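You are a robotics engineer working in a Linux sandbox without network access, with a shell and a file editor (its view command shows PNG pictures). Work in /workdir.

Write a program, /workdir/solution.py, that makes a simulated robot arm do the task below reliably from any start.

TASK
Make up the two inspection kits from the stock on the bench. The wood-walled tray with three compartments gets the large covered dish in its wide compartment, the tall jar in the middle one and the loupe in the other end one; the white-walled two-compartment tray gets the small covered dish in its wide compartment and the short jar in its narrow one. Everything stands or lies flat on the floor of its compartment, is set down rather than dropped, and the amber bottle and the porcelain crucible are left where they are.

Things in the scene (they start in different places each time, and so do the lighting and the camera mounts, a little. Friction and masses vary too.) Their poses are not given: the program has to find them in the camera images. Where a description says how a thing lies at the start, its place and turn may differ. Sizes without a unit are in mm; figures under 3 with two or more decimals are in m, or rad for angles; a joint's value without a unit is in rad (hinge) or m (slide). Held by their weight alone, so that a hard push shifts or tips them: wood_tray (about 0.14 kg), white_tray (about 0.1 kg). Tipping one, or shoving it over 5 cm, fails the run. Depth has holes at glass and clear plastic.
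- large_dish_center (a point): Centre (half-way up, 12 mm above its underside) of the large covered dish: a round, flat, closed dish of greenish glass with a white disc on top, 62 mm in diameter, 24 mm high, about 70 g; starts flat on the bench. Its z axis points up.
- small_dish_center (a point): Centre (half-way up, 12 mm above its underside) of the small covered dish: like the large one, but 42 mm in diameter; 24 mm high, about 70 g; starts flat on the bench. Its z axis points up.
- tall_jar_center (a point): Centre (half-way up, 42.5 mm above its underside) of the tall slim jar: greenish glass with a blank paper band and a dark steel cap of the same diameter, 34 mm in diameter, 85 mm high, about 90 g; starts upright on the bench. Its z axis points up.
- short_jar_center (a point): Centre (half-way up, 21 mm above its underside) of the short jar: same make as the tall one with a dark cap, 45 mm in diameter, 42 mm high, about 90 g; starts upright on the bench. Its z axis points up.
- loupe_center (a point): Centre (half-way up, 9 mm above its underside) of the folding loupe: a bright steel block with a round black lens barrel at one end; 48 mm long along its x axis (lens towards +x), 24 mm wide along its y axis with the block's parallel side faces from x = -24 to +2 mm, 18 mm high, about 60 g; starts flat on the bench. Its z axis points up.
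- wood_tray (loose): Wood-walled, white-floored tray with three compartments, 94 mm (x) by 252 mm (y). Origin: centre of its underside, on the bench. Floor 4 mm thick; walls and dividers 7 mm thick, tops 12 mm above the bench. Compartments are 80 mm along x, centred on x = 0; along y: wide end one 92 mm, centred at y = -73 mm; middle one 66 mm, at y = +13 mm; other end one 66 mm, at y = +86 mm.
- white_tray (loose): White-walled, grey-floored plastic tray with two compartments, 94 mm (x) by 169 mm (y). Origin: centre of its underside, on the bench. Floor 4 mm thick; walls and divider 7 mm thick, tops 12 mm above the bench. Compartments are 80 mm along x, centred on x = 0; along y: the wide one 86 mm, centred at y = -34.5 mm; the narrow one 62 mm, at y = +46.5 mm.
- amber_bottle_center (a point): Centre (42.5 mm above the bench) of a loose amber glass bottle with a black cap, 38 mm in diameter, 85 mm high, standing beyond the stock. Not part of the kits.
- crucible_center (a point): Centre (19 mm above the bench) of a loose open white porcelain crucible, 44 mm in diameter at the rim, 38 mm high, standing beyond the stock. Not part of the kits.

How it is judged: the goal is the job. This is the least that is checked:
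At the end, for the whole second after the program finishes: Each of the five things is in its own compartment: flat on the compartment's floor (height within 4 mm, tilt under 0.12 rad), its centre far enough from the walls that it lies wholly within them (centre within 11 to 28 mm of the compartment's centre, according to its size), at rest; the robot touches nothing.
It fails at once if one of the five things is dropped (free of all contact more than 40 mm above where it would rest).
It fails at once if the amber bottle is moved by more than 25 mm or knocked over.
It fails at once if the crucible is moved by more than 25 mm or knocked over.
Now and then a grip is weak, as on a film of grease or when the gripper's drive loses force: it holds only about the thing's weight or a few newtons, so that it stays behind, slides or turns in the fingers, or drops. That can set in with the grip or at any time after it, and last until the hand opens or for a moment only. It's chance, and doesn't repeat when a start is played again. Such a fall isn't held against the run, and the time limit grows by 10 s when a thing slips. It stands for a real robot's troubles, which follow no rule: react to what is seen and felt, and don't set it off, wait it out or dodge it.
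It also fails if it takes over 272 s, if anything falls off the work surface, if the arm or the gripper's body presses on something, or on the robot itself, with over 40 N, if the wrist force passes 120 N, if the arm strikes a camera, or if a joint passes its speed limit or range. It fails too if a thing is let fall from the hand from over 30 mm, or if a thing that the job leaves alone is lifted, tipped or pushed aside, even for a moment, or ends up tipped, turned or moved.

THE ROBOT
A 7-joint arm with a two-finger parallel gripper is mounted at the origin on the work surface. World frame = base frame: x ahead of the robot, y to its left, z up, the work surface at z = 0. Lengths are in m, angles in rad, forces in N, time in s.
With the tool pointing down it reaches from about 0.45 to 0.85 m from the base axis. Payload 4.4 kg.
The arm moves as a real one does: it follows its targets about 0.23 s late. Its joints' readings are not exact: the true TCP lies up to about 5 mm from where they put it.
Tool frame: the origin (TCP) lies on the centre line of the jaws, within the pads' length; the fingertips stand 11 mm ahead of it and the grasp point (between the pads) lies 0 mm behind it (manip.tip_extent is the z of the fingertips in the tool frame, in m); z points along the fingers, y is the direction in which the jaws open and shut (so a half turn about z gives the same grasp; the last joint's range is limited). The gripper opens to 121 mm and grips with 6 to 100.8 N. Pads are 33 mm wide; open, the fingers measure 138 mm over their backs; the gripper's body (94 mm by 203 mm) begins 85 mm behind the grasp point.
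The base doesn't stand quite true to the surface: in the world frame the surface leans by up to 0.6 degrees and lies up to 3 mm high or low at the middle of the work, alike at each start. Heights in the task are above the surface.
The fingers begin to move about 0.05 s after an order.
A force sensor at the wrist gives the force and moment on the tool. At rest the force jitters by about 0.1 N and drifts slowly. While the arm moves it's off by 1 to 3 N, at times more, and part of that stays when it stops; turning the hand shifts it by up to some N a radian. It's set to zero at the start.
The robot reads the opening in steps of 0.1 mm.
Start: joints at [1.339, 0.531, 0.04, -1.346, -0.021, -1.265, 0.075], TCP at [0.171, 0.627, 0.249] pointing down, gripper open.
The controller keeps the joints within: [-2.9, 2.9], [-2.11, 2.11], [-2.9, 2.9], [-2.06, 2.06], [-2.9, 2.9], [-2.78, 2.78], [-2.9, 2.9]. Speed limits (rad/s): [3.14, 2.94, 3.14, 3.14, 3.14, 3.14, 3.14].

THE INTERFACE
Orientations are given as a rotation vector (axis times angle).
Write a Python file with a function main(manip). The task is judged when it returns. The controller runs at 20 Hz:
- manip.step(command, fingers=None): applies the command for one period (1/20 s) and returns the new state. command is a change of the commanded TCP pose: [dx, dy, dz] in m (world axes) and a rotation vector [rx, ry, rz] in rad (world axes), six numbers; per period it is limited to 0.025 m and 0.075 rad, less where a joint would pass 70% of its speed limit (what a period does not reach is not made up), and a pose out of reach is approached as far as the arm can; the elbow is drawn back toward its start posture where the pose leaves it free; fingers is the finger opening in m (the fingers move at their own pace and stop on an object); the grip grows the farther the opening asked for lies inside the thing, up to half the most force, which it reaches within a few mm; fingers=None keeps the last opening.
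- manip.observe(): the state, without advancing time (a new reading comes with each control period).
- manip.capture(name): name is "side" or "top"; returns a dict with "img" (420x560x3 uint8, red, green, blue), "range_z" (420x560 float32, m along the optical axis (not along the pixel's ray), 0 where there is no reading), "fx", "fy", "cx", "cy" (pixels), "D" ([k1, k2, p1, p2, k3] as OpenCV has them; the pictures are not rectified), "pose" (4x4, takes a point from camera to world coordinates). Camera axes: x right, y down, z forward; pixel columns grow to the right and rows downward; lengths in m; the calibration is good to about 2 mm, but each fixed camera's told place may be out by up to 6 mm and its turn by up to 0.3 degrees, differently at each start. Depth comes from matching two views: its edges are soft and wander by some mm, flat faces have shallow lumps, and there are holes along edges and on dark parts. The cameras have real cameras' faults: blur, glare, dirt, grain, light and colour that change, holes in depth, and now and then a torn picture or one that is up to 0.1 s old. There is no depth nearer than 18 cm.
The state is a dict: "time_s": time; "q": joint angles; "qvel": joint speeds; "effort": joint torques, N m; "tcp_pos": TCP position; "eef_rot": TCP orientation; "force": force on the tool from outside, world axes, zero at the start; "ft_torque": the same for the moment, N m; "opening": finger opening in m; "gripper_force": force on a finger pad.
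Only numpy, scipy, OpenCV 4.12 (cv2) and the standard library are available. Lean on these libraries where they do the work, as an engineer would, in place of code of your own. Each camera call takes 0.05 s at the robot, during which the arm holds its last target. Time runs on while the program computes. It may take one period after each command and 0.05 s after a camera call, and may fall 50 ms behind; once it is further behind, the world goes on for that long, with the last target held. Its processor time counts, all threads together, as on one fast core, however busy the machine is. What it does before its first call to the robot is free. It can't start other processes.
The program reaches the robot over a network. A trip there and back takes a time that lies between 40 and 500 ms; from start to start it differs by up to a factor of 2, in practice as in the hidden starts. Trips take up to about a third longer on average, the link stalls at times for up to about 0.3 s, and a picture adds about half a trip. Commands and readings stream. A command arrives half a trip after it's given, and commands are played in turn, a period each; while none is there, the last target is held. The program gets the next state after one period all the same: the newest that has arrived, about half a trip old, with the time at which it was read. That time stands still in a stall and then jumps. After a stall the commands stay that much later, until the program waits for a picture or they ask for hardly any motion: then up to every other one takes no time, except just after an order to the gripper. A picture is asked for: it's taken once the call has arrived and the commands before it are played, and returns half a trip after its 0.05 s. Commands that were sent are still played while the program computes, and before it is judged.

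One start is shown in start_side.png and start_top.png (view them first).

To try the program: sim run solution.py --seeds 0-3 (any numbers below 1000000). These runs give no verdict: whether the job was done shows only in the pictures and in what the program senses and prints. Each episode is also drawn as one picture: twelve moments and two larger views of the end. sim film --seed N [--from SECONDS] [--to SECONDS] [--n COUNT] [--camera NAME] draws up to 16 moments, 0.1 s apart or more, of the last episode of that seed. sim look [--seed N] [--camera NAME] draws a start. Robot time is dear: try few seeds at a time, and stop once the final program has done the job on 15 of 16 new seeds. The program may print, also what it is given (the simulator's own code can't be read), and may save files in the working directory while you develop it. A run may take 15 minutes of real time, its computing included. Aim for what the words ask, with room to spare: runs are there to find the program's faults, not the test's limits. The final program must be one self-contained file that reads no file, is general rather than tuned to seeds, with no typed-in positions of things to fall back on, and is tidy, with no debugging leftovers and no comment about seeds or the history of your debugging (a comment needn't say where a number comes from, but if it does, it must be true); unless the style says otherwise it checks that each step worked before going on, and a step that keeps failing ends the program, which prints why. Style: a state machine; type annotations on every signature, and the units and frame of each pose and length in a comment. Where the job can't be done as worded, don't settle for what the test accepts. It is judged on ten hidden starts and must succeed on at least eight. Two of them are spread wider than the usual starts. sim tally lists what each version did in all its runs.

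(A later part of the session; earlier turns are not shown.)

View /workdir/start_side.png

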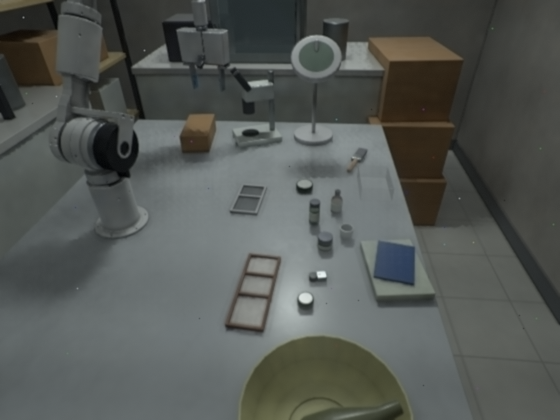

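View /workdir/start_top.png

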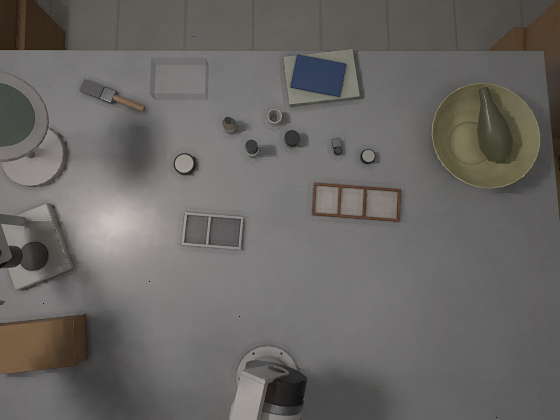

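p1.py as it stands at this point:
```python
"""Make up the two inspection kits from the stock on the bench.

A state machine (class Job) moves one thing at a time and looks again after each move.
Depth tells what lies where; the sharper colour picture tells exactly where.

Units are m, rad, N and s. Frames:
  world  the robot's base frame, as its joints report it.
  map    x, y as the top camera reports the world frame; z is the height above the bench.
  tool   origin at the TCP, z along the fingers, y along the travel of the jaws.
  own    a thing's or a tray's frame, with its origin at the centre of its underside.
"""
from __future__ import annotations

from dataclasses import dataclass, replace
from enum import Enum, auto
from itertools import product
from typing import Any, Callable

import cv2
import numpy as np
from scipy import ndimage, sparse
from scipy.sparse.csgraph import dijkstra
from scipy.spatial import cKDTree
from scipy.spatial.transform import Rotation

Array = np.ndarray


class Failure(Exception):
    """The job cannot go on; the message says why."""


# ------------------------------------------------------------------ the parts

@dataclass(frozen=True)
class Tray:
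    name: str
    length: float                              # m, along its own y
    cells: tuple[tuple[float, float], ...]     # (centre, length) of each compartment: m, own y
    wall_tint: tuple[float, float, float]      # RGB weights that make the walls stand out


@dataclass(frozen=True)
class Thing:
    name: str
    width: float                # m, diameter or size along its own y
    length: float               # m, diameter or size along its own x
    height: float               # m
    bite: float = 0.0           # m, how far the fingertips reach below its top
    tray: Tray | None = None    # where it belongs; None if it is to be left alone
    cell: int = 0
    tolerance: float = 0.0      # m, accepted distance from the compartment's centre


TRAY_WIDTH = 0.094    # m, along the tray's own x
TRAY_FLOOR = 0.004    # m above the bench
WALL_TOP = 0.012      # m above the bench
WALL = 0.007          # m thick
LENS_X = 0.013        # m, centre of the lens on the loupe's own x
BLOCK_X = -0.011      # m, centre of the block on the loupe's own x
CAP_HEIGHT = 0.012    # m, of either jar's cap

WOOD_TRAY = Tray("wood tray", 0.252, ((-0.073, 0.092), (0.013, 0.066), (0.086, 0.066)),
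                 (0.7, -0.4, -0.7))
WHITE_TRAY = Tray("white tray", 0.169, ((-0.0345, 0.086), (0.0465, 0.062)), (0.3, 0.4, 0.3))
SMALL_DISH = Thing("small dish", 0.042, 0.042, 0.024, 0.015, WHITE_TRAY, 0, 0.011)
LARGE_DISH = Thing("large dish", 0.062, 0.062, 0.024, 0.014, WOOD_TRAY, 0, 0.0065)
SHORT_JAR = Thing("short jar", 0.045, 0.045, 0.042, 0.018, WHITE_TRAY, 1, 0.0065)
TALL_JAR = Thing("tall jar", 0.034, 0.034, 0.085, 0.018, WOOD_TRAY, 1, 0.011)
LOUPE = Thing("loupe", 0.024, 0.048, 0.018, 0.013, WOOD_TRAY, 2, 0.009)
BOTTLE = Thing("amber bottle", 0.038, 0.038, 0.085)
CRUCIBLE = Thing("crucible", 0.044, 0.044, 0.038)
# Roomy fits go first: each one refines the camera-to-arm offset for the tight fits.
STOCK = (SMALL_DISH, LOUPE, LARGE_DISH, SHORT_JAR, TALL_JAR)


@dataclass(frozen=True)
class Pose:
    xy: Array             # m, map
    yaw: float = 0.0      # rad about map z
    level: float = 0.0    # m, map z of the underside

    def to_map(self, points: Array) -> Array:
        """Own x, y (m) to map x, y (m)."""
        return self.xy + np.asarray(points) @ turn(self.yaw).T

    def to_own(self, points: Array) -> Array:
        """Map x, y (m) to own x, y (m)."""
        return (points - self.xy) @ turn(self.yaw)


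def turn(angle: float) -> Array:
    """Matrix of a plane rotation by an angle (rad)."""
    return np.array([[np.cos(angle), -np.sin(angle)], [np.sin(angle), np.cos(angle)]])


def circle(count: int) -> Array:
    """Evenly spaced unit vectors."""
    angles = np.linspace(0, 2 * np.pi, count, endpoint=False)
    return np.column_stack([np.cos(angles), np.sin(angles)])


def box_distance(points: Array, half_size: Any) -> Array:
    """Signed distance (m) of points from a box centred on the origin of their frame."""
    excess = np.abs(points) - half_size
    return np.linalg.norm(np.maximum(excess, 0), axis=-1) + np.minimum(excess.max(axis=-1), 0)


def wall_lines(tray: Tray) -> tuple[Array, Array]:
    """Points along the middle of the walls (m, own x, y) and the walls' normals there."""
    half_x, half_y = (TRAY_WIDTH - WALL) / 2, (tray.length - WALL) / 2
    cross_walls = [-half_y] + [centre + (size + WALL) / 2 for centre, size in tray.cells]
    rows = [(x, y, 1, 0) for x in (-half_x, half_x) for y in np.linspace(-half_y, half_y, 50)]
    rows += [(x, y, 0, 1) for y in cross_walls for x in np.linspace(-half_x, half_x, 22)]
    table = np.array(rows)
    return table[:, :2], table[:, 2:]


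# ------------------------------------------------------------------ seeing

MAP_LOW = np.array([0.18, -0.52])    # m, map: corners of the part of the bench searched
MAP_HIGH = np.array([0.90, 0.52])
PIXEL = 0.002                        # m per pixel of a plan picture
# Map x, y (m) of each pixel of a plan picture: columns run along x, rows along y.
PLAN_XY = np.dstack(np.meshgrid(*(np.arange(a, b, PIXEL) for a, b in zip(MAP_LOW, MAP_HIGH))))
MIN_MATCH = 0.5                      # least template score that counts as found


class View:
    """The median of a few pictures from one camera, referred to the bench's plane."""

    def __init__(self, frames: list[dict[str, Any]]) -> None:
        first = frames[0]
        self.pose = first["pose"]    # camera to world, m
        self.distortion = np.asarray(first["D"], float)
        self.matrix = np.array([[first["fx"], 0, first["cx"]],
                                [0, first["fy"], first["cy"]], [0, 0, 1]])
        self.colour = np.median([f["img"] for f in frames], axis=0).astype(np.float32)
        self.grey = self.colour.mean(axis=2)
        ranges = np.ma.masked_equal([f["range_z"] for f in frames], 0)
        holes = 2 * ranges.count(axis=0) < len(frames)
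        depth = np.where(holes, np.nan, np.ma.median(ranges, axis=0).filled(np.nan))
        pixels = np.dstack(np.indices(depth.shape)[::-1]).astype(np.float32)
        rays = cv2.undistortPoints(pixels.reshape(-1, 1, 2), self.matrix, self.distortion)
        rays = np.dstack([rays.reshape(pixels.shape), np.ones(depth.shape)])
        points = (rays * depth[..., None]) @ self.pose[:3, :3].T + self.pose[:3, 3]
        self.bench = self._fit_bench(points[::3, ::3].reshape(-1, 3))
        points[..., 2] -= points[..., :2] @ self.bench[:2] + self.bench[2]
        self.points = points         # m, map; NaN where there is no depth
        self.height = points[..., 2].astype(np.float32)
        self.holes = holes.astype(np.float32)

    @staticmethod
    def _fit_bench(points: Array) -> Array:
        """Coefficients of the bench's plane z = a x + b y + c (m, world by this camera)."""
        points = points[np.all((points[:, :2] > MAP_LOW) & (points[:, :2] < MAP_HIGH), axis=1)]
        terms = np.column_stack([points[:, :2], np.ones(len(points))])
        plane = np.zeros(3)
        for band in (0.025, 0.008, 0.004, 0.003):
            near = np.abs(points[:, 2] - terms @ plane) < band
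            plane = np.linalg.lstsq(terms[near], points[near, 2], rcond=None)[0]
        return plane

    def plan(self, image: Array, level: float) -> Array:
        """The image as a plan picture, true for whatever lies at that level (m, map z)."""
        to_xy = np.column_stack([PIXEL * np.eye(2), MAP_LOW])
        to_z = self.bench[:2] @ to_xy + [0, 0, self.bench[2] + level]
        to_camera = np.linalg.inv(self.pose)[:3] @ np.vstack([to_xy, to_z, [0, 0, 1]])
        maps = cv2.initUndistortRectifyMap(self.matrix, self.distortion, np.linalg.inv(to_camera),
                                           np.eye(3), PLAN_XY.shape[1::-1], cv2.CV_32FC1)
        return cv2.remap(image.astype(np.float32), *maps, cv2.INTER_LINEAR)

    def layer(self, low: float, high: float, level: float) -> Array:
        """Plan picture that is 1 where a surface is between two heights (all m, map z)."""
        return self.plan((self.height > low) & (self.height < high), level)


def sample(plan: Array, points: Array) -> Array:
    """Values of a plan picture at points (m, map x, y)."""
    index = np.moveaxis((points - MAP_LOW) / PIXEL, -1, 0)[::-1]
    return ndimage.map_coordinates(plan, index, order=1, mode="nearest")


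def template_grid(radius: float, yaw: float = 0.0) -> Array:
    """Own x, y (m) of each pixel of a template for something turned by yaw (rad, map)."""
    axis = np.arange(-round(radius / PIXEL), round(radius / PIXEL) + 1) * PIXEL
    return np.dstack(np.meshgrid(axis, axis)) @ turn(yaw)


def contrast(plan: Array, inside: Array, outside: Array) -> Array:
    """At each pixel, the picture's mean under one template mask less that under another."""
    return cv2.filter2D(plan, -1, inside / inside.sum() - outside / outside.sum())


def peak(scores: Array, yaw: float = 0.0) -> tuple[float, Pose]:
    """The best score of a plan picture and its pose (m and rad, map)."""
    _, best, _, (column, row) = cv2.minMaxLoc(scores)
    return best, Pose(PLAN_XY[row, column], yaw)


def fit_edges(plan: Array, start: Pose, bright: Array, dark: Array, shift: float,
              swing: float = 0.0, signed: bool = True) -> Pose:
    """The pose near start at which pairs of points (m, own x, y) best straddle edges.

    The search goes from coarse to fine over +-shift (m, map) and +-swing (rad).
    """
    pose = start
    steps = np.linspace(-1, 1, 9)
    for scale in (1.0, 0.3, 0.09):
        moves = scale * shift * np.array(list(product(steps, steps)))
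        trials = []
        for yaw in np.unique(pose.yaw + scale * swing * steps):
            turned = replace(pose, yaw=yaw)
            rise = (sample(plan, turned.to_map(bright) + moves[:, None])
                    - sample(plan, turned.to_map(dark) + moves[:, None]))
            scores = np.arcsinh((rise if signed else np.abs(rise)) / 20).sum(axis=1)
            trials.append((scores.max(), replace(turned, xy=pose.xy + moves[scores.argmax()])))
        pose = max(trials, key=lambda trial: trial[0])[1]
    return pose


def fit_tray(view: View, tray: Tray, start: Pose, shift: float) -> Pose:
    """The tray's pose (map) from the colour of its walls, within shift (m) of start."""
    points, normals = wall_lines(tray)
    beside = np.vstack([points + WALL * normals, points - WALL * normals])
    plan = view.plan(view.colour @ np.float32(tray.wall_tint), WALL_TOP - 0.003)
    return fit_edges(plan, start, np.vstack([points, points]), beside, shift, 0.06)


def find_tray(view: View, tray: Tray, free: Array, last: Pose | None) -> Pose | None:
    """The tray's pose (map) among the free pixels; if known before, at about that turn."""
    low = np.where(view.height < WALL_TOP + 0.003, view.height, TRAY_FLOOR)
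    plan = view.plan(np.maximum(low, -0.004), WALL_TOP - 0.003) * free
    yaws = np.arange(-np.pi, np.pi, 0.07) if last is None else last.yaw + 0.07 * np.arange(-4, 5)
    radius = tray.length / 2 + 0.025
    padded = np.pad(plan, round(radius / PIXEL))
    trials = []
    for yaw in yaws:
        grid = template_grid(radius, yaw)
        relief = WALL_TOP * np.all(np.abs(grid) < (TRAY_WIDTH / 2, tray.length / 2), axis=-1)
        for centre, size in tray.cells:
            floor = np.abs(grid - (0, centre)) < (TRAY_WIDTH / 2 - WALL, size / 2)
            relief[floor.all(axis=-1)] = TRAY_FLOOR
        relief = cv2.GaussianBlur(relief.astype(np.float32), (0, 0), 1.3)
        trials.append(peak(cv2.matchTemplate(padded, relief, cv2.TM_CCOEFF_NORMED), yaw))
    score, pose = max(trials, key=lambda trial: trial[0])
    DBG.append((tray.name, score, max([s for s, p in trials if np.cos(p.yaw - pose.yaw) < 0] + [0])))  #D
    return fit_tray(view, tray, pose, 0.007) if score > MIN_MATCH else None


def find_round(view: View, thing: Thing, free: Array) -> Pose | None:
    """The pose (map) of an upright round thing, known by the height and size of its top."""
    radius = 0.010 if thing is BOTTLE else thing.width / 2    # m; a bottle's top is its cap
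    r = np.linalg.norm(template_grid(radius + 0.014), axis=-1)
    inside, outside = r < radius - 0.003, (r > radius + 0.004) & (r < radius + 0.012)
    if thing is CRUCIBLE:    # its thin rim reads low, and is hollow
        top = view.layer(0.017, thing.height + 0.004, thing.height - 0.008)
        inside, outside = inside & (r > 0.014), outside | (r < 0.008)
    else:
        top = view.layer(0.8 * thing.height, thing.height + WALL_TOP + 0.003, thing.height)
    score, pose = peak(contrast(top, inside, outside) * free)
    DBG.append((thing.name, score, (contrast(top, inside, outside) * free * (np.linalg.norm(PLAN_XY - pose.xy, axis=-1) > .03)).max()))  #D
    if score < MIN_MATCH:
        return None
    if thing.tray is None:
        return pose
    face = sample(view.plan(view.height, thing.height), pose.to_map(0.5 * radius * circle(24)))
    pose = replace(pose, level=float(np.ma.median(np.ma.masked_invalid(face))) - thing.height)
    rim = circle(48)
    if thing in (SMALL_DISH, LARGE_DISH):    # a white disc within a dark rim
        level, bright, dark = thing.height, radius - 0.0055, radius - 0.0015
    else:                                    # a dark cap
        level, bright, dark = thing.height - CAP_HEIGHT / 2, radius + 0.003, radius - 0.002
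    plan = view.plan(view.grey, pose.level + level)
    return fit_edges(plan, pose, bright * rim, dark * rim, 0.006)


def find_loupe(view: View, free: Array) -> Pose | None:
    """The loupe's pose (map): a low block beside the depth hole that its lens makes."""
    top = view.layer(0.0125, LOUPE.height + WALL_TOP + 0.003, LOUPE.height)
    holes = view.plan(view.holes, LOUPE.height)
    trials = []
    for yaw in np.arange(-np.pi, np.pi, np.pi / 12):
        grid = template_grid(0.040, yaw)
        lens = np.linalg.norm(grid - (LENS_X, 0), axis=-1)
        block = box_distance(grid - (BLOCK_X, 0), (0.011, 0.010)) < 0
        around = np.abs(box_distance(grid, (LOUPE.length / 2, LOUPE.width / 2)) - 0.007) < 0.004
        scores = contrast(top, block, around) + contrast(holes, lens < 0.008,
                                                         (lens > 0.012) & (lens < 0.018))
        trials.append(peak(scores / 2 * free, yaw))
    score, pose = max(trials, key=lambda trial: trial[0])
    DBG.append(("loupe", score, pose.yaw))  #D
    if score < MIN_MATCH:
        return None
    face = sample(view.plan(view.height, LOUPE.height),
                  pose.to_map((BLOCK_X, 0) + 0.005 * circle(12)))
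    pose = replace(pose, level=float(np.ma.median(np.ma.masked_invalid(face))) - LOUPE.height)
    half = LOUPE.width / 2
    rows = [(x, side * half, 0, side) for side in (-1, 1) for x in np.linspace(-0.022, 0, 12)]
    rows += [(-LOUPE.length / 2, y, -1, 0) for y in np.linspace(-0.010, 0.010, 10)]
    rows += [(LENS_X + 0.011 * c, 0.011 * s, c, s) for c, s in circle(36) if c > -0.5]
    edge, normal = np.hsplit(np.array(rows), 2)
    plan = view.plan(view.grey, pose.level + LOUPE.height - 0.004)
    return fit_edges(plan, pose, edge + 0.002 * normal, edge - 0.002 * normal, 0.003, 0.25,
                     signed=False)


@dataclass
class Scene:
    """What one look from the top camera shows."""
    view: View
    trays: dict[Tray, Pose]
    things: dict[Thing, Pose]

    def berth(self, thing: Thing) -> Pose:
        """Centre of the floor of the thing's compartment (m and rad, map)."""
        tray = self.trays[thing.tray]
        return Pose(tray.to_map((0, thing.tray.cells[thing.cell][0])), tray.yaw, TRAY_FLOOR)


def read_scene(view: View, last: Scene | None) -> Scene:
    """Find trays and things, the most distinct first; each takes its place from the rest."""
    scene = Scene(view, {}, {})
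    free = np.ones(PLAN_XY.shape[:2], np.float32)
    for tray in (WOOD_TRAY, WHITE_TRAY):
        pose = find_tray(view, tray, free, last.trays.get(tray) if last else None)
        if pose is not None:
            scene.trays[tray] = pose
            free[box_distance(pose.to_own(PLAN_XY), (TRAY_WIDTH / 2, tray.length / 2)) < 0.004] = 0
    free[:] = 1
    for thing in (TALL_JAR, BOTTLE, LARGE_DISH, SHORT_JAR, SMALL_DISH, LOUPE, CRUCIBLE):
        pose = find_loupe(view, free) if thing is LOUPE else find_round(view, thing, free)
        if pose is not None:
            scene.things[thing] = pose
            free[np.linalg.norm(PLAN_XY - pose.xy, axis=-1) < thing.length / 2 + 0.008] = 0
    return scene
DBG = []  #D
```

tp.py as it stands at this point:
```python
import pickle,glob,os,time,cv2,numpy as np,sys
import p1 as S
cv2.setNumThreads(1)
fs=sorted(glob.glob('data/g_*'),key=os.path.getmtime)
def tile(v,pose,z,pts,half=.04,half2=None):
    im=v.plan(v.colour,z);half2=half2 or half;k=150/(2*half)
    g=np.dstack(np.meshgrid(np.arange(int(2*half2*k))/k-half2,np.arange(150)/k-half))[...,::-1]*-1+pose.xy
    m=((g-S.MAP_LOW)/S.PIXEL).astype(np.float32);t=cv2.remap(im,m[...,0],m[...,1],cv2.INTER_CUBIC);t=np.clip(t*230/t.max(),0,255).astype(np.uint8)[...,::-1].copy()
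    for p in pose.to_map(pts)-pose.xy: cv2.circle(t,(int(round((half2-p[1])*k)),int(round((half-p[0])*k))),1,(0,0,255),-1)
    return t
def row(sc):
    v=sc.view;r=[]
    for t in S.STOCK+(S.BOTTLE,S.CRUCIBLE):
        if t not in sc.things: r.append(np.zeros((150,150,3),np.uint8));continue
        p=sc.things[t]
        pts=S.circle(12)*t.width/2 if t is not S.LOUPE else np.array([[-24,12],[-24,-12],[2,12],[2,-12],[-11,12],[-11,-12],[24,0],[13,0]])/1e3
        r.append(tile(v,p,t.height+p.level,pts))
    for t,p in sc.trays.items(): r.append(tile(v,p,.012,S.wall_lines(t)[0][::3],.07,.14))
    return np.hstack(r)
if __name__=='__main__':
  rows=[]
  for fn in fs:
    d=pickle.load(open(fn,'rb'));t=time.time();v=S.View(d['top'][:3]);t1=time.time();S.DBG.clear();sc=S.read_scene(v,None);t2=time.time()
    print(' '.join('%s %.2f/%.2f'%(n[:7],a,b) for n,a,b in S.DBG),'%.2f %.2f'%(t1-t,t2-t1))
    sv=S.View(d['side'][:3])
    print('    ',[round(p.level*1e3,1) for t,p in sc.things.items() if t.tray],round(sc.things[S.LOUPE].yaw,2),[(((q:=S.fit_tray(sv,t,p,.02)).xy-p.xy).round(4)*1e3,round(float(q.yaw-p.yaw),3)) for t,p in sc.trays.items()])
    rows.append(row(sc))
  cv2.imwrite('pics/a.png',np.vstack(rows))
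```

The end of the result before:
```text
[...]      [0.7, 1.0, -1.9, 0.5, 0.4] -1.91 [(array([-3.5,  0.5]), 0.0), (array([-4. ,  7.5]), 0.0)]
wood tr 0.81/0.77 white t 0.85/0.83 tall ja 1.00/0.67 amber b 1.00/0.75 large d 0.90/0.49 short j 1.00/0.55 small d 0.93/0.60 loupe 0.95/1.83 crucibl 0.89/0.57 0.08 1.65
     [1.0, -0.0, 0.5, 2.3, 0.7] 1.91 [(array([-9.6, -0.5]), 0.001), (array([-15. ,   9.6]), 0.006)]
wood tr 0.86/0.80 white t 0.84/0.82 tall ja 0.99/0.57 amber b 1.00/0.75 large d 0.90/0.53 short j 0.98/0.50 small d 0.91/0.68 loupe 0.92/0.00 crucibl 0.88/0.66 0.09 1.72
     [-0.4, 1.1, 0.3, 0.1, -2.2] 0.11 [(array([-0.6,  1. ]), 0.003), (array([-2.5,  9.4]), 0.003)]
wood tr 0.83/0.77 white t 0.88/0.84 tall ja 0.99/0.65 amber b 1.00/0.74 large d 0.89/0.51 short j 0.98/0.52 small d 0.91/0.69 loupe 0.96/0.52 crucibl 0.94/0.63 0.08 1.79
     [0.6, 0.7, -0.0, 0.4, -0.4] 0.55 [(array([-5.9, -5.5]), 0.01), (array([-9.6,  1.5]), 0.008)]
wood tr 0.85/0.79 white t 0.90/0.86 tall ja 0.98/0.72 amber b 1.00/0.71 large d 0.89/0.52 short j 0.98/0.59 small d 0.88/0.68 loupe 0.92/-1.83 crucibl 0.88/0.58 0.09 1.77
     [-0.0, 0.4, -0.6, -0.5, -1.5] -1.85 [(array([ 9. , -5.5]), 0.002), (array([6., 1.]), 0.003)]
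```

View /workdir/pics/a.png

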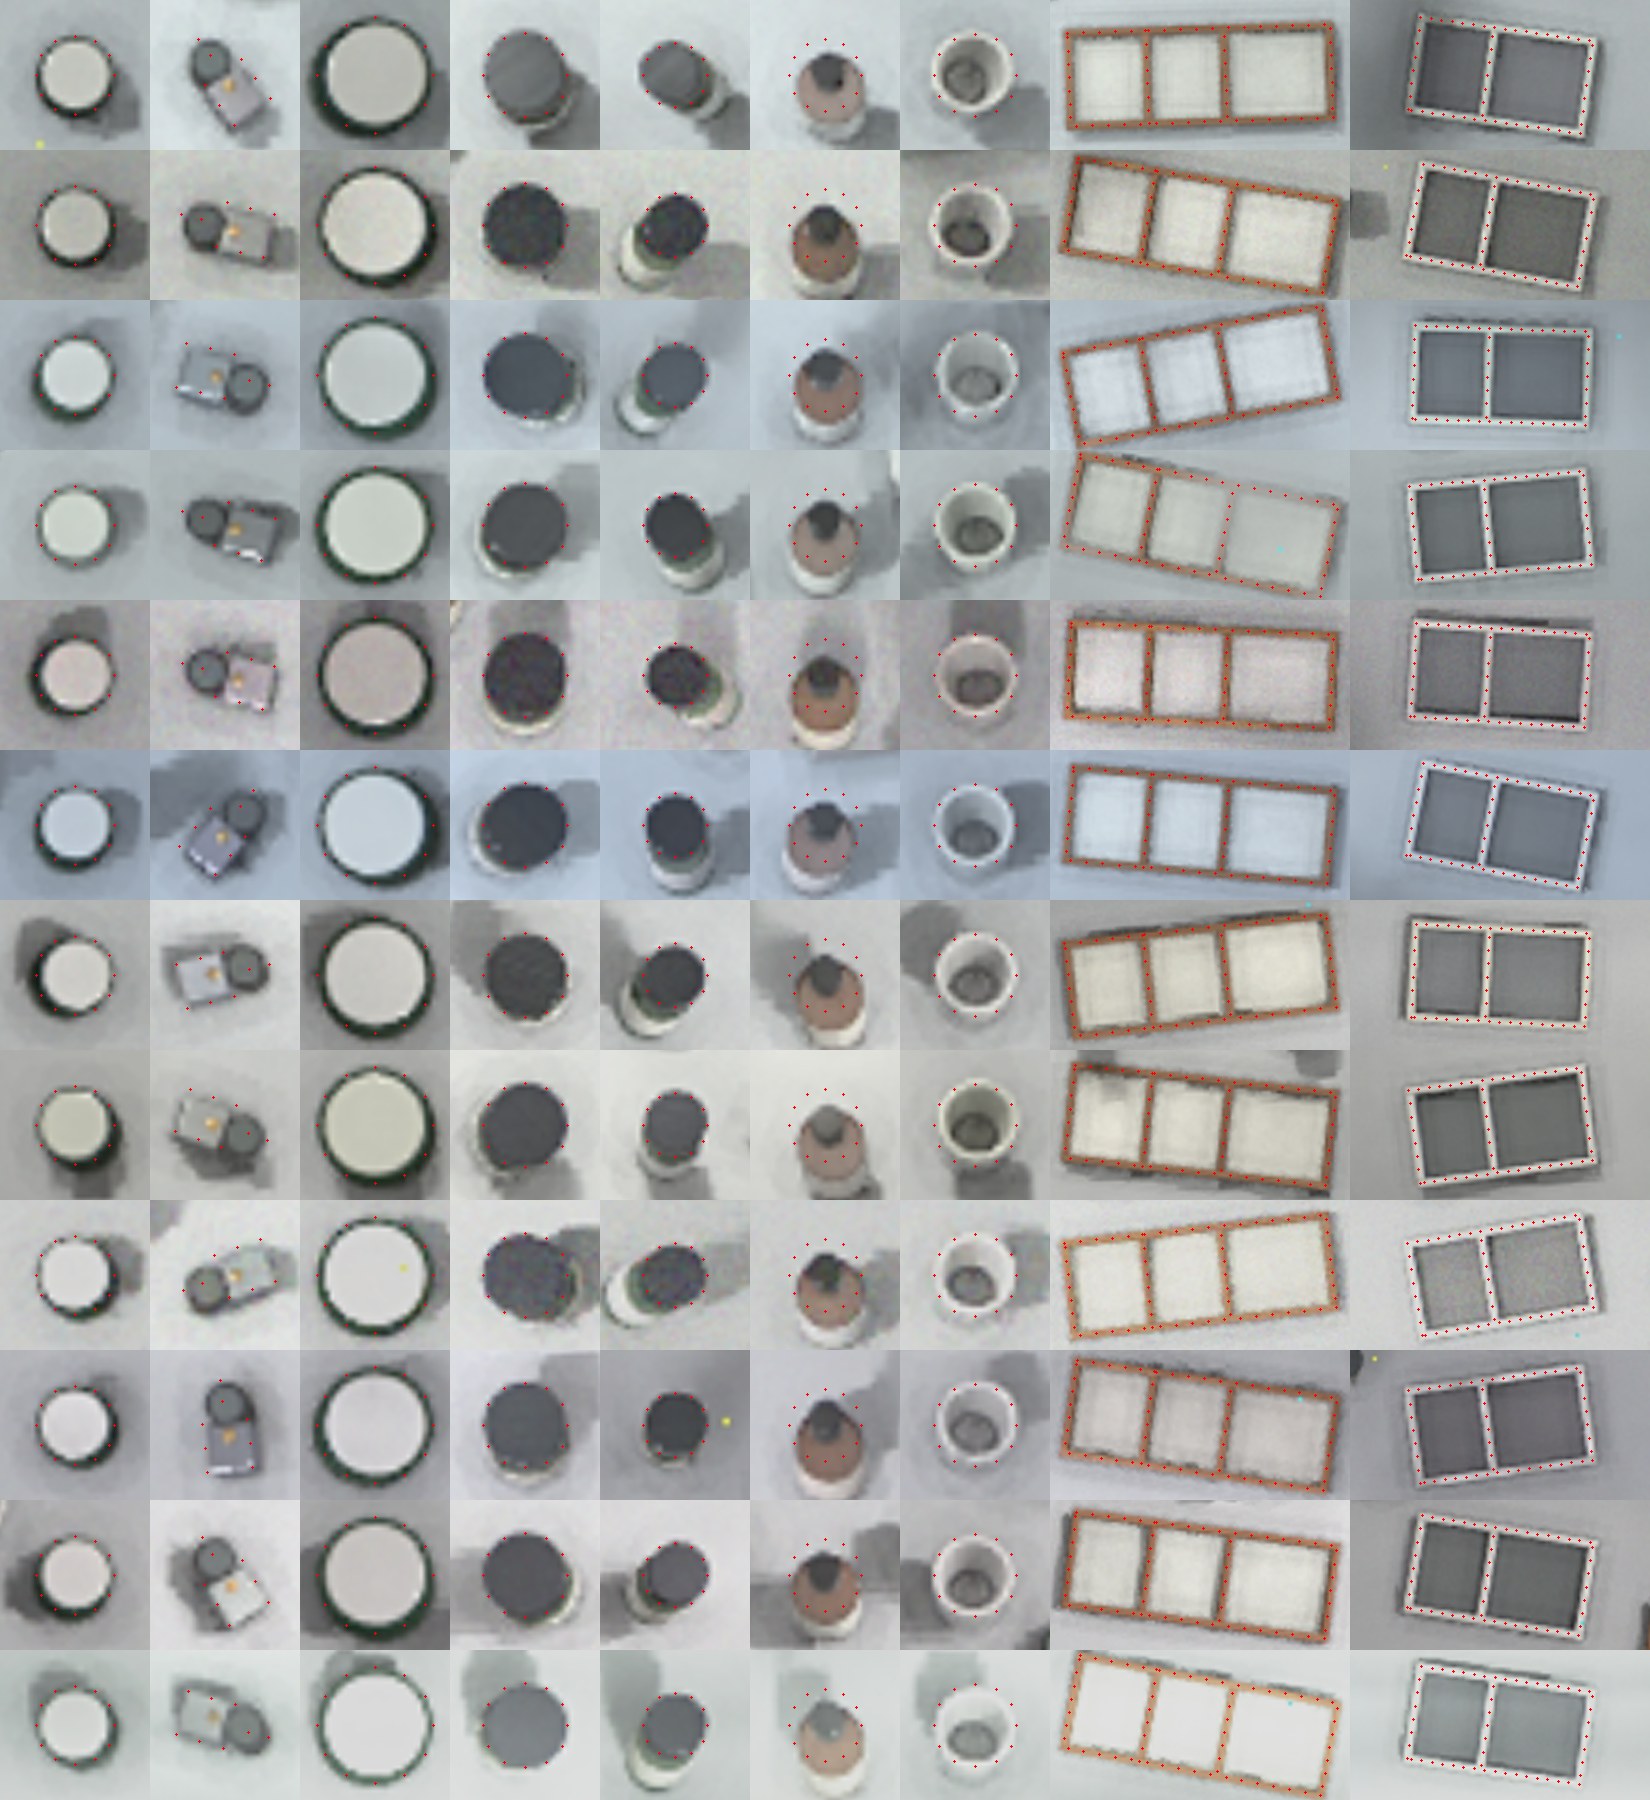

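```bash
cd /workdir; python3 - <<'E'
s=open('p1.py').read()
a=s.index('def fit_edges'); b=s.index('@dataclass\nclass Scene')
s=s[:a]+'''def best(trials: list[tuple[float, Pose]]) -> tuple[float, Pose]:
    """The (score, pose) pair with the highest score."""
    return max(trials, key=lambda trial: trial[0])


def edge_strength(plan: Array, bright: Array, dark: Array) -> Array:
    """Step in a plan picture between pairs of points (m, map), squashed so that none rules."""
    return np.arcsinh((sample(plan, bright) - sample(plan, dark)) / 20)


def fit_edges(plan: Array, start: Pose, bright: Array, dark: Array, shift: float,
              swing: float = 0.0) -> tuple[float, Pose]:
    """Score and pose near start at which pairs of points (m, own x, y) best straddle edges.

    The search goes from coarse to fine over +-shift (m, map) and +-swing (rad).
    """
    score, pose = 0.0, start
    steps = np.linspace(-1, 1, 11)
    for scale in (1.0, 0.2):
        moves = scale * shift * np.array(list(product(steps, steps)))[:, None]
        trials = []
        for yaw in np.unique(pose.yaw + scale * swing * steps):
            turned = replace(pose, yaw=yaw)
            scores = edge_strength(plan, turned.to_map(bright) + moves,
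                                   turned.to_map(dark) + moves).mean(axis=1)
            trials.append((scores.max(), replace(turned, xy=pose.xy + moves[scores.argmax(), 0])))
        score, pose = best(trials)
    return score, pose


def fit_tray(view: View, tray: Tray, start: Pose, shift: float) -> tuple[float, Pose]:
    """Score and pose (map) of a tray by the colour of its walls, within shift (m) of start."""
    points, normals = wall_lines(tray)
    beside = np.vstack([points + WALL * normals, points - WALL * normals])
    plan = view.plan(view.colour @ np.float32(tray.wall_tint), tray.tint_level)
    return fit_edges(plan, start, np.vstack([points, points]), beside, shift, 0.06)


def fit_top(view: View, thing: Thing, start: Pose, shift: float) -> Pose:
    """Pose (map) of a dish or jar by the outline of its top, within shift (m) of start."""
    radius = thing.width / 2
    if thing in DISHES:    # a white disc within a dark rim
        level, bright, dark = thing.height, radius - 0.0055, radius - 0.0015
    else:                  # a dark cap
        level, bright, dark = thing.height - CAP_HEIGHT / 2, radius + 0.003, radius - 0.002
    plan = view.plan(view.grey, start.level + level)
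    return fit_edges(plan, start, bright * circle(48), dark * circle(48), shift)[1]


def measure_level(view: View, thing: Thing, face: Array) -> float:
    """Map z (m) of a thing's underside, from points (m, map x, y) on its top."""
    heights = sample(view.plan(np.nan_to_num(view.height), thing.height), face)
    return float(np.clip(np.median(heights) - thing.height, 0, WALL_TOP))


def find_tray(view: View, tray: Tray, free: Array, last: Pose | None) -> Pose | None:
    """The tray's pose (map) among the free pixels; if known before, at about that turn."""
    low = np.where(view.height < WALL_TOP + 0.003, view.height, TRAY_FLOOR)
    plan = view.plan(np.maximum(low, -0.004), WALL_TOP - 0.003) * free
    yaws = np.arange(0, np.pi, 0.07) if last is None else last.yaw + 0.07 * np.arange(-4, 5)
    radius = tray.length / 2 + 0.025
    padded = np.pad(plan, round(radius / PIXEL))
    trials = []
    for yaw in yaws:
        grid = template_grid(radius, yaw)
        relief = WALL_TOP * np.all(np.abs(grid) < (TRAY_WIDTH / 2, tray.length / 2), axis=-1)
        for centre, size in tray.cells:
            floor = np.abs(grid - (0, centre)) < (TRAY_WIDTH / 2 - WALL, size / 2)
            relief[floor.all(axis=-1)] = TRAY_FLOOR
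        relief = cv2.GaussianBlur(relief.astype(np.float32), (0, 0), 1.3)
        trials.append(peak(cv2.matchTemplate(padded, relief, cv2.TM_CCOEFF_NORMED), yaw))
    score, pose = best(trials)
    DBG.append((tray.name, score, np.diff([fit_tray(view, tray, replace(pose, yaw=pose.yaw + f), 0.007)[0] for f in (0, np.pi)])[0]))  #D
    if score < MIN_TRAY_MATCH:
        return None
    # Only the dividers tell one end from the other, and colour shows them best.
    return best([fit_tray(view, tray, replace(pose, yaw=pose.yaw + flip), 0.007)
                 for flip in (0, -np.pi)])[1]


def find_round(view: View, thing: Thing, free: Array) -> Pose | None:
    """The pose (map) of an upright round thing, known by the height and size of its top."""
    radius = 0.010 if thing is BOTTLE else thing.width / 2    # m; a bottle's top is its cap
    r = np.linalg.norm(template_grid(radius + 0.014), axis=-1)
    inside, outside = r < radius - 0.003, (r > radius + 0.004) & (r < radius + 0.012)
    if thing is CRUCIBLE:    # it is hollow, and its thin rim reads low
        top = view.layer(0.017, thing.height + 0.004, thing.height - 0.008)
        inside, outside = inside & (r > 0.014), outside | (r < 0.008)
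    else:
        top = view.layer(0.75 * thing.height, thing.height + WALL_TOP + 0.003, thing.height)
    scores = contrast(top, inside, outside)
    if thing in DISHES:      # the glass rim leaves a ring of holes
        scores += 0.4 * contrast(view.plan(view.holes, thing.height),
                                 np.abs(r - radius) < 0.003, inside) - 0.2
    score, pose = peak(scores * free)
    DBG.append((thing.name, score, (scores * free * (np.linalg.norm(PLAN_XY - pose.xy, axis=-1) > .03)).max()))  #D
    if thing.tray is None:
        return pose if score > MIN_BYSTANDER_MATCH else None
    if score < MIN_STOCK_MATCH:
        return None
    level = measure_level(view, thing, pose.to_map(0.5 * radius * circle(24)))
    return fit_top(view, thing, replace(pose, level=level), 0.007)


def find_loupe(view: View, free: Array) -> Pose | None:
    """The loupe's pose (map): a low block beside the depth hole that its lens makes."""
    top = view.layer(0.0125, LOUPE.height + WALL_TOP + 0.003, LOUPE.height)
    holes = view.plan(view.holes, LOUPE.height)
    trials = []
    for yaw in np.arange(-np.pi, np.pi, np.pi / 12):
        grid = template_grid(0.040, yaw)
        r = np.linalg.norm(grid - (LENS_X, 0), axis=-1)
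        block = box_distance(grid - (BLOCK_X, 0), (0.011, 0.010)) < 0
        around = np.abs(box_distance(grid, (LOUPE.length / 2, LOUPE.width / 2)) - 0.007) < 0.004
        scores = contrast(top, block, around) + contrast(holes, r < 0.008, np.abs(r - 0.015) < 0.003)
        trials.append(peak(scores / 2 * free, yaw))
    score, rough = best(trials)
    DBG.append(("loupe", score, rough.yaw))  #D
    if score < MIN_STOCK_MATCH:
        return None
    level = measure_level(view, LOUPE, rough.to_map((BLOCK_X, 0) + 0.005 * circle(12)))
    face = level + LOUPE.height
    near = np.linalg.norm(PLAN_XY - rough.to_map((LENS_X, 0)), axis=-1) < 0.014
    lens = np.average(PLAN_XY[near], axis=0, weights=view.plan(view.holes, face)[near])

    # Swing it about the lens until the block's sides and the brass pivot pin line up.
    grey = view.plan(view.grey, face - 0.004)
    brass = view.plan(view.colour[..., 0] - view.colour[..., 2], face)
    sides = np.array(list(product(np.linspace(-0.022, 0, 12), (-LOUPE.width / 2, LOUPE.width / 2))))
    trials = []
    for yaw in rough.yaw + np.linspace(-0.45, 0.45, 37):
        pose = Pose(lens - turn(yaw) @ (LENS_X, 0), yaw, level)
        edges = edge_strength(grey, pose.to_map(sides * (1, 1.2)), pose.to_map(sides * (1, 0.85)))
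        pin = edge_strength(brass, pose.to_map([(PIN_X, 0)]),
                            pose.to_map((PIN_X, 0) + 0.007 * circle(8)))
        trials.append((np.abs(edges).mean() + pin.mean(), pose))
    return best(trials)[1]


'''+s[b:]
s=s.replace('''    _, best, _, (column, row) = cv2.minMaxLoc(scores)
    return best,''','''    _, score, _, (column, row) = cv2.minMaxLoc(scores)
    return score,''')
s=s.replace('''MIN_MATCH = 0.5                      # least template score that counts as found
''','''# Least template scores that count as found; a perfect match gives about 1.
MIN_TRAY_MATCH = 0.5
MIN_BYSTANDER_MATCH = 0.6
MIN_STOCK_MATCH = 0.72
''')
s=s.replace('''stand out
''','''stand out
    tint_level: float                          # m, map z at which that tint is centred
''').replace("(0.7, -0.4, -0.7))","(0.7, -0.4, -0.7), 0.008)").replace(" (0.3, 0.4, 0.3))","\n                  (0.3, 0.4, 0.3), WALL_TOP)")
s=s.replace("CAP_HEIGHT =","PIN_X = -0.004        # m, the brass pivot pin on the loupe's own x\nCAP_HEIGHT =")
s=s.replace("# Roomy fits","DISHES = (SMALL_DISH, LARGE_DISH)\n# Roomy fits")
open('p1.py','w').write(s)
t=open('tp.py').read()
t=t.replace("[(((q:=S.fit_tray(sv,t,p,.02)).xy-p.xy).round(4)*1e3,round(float(q.yaw-p.yaw),3)) for t,p in sc.trays.items()]","(S.fit_tray(sv,S.WHITE_TRAY,p:=sc.trays[S.WHITE_TRAY],.02)[1].xy-p.xy).round(4)*1e3,*[(S.fit_top(sv,t,S.Pose(sc.things[t].xy),.02).xy-sc.things[t].xy).round(4)*1e3 for t in S.DISHES]").replace("np.vstack(rows))","np.vstack([np.hstack([r[:,150:300] for r in rows[k:k+6]]) for k in (0,6)]).repeat(2,0).repeat(2,1))")
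open('tp.py','w').write(t)
E
python3 tp.py
```

View /workdir/pics/a.png

```text
wood tr 0.78/-0.33 white t 0.82/0.26 tall ja 0.99/0.72 amber b 1.00/0.74 large d 0.87/0.37 short j 0.99/0.55 small d 0.87/0.61 loupe 0.93/0.52 crucibl 0.86/0.65 0.12 1.70
     [0.0, 0.9, 0.0, 0.0, 0.0] 0.7 [4.  4.8] [3.2 0. ] [2.4 0.8]
wood tr 0.81/0.33 white t 0.83/0.27 tall ja 1.00/0.62 amber b 1.00/0.73 large d 0.89/0.33 short j 0.97/0.64 small d 0.90/0.57 loupe 0.96/1.31 crucibl 0.83/0.67 0.09 1.60
     [0.4, 0.0, 0.0, 0.7, 0.2] 1.41 [-2.4  4. ] [-2.4  1.6] [-2.4  3.2]
wood tr 0.86/-0.37 white t 0.86/-0.26 tall ja 0.99/0.74 amber b 1.00/0.76 large d 0.91/0.39 short j 1.00/0.57 small d 0.84/0.58 loupe 0.93/-1.83 crucibl 0.94/0.65 0.08 1.63
     [0.0, 1.3, 0.0, 0.0, 0.0] -1.86 [  6.4 -12. ] [  5.6 -14.4] [  7.2 -15.2]
wood tr 0.77/0.27 white t 0.87/-0.28 tall ja 1.00/0.64 amber b 1.00/0.73 large d 0.87/0.31 short j 0.99/0.56 small d 0.89/0.58 loupe 0.94/1.31 crucibl 0.89/0.67 0.08 1.68
     [0.0, 0.0, 0.0, 0.0, 0.0] 1.26 [-5.6 -4. ] [-4.8 -5.6] [-4.  -5.6]
wood tr 0.80/-0.35 white t 0.86/-0.25 tall ja 1.00/0.66 amber b 0.99/0.71 large d 0.89/0.33 short j 1.00/0.58 small d 0.89/0.68 loupe 0.95/1.31 crucibl 0.89/0.68 0.08 1.70
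     [0.0, 0.3, 0.0, 0.7, 0.0] 1.31 [3.2 6.4] [3.2 3.2] [5.6 1.6]
wood tr 0.79/0.42 white t 0.83/0.29 tall ja 0.99/0.66 amber b 1.00/0.74 large d 0.88/0.33 short j 1.00/0.55 small d 0.88/0.61 loupe 0.90/-0.79 crucibl 0.85/0.69 0.07 1.68
     [0.0, 0.9, 0.7, 0.3, 0.0] -0.79 [-2.4 -2.4] [ 0.8 -3.2] [-2.4 -4. ]
wood tr 0.81/-0.30 white t 0.84/0.23 tall ja 0.99/0.70 amber b 1.00/0.72 large d 0.85/0.29 short j 0.97/0.66 small d 0.87/0.52 loupe 0.90/-1.05 crucibl 0.77/0.58 0.08 1.74
     [0.0, 0.3, 0.8, 1.1, 0.0] -1.3 [-1.6 -4. ] [ 0.  -5.6] [-0.8 -5.6]
wood tr 0.71/0.37 white t 0.89/-0.27 tall ja 0.99/0.67 amber b 1.00/0.72 large d 0.90/0.33 short j 0.99/0.51 small d 0.91/0.67 loupe 0.94/-1.83 crucibl 0.80/0.72 0.08 1.68
     [0.7, 0.9, 0.0, 0.2, 0.4] -1.96 [-3.2  3.2] [-3.2  1.6] [-2.4  0.8]
wood tr 0.82/-0.42 white t 0.85/-0.28 tall ja 1.00/0.68 amber b 1.00/0.73 large d 0.87/0.29 short j 1.00/0.57 small d 0.90/0.50 loupe 0.95/1.83 crucibl 0.89/0.57 0.08 1.67
     [1.0, 0.0, 0.5, 2.2, 0.7] 2.01 [-13.6   5.6] [-12.8   3.2] [-11.2   1.6]
wood tr 0.80/0.38 white t 0.85/-0.27 tall ja 0.99/0.65 amber b 1.00/0.75 large d 0.89/0.34 short j 0.99/0.56 small d 0.89/0.49 loupe 0.92/0.00 crucibl 0.88/0.66 0.09 1.71
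     [0.0, 1.1, 0.3, 0.6, 0.0] 0.03 [-1.6  5.6] [-2.4  4.8] [-0.8  4.8]
wood tr 0.78/0.37 white t 0.84/0.29 tall ja 1.00/0.73 amber b 1.00/0.74 large d 0.90/0.33 short j 0.99/0.56 small d 0.89/0.59 loupe 0.96/0.52 crucibl 0.94/0.63 0.08 1.70
     [0.6, 0.6, 0.0, 0.4, 0.0] 0.62 [-8.8 -2.4] [-5.6 -1.6] [-7.2 -0.8]
wood tr 0.79/0.43 white t 0.86/0.27 tall ja 0.99/0.71 amber b 1.00/0.72 large d 0.88/0.30 short j 0.99/0.58 small d 0.88/0.47 loupe 0.92/-1.83 crucibl 0.88/0.58 0.07 1.64
     [0.0, 0.4, 0.0, 0.0, 0.0] -1.78 [ 7.2 -2.4] [ 7.2 -4.8] [ 8. -4.]
```

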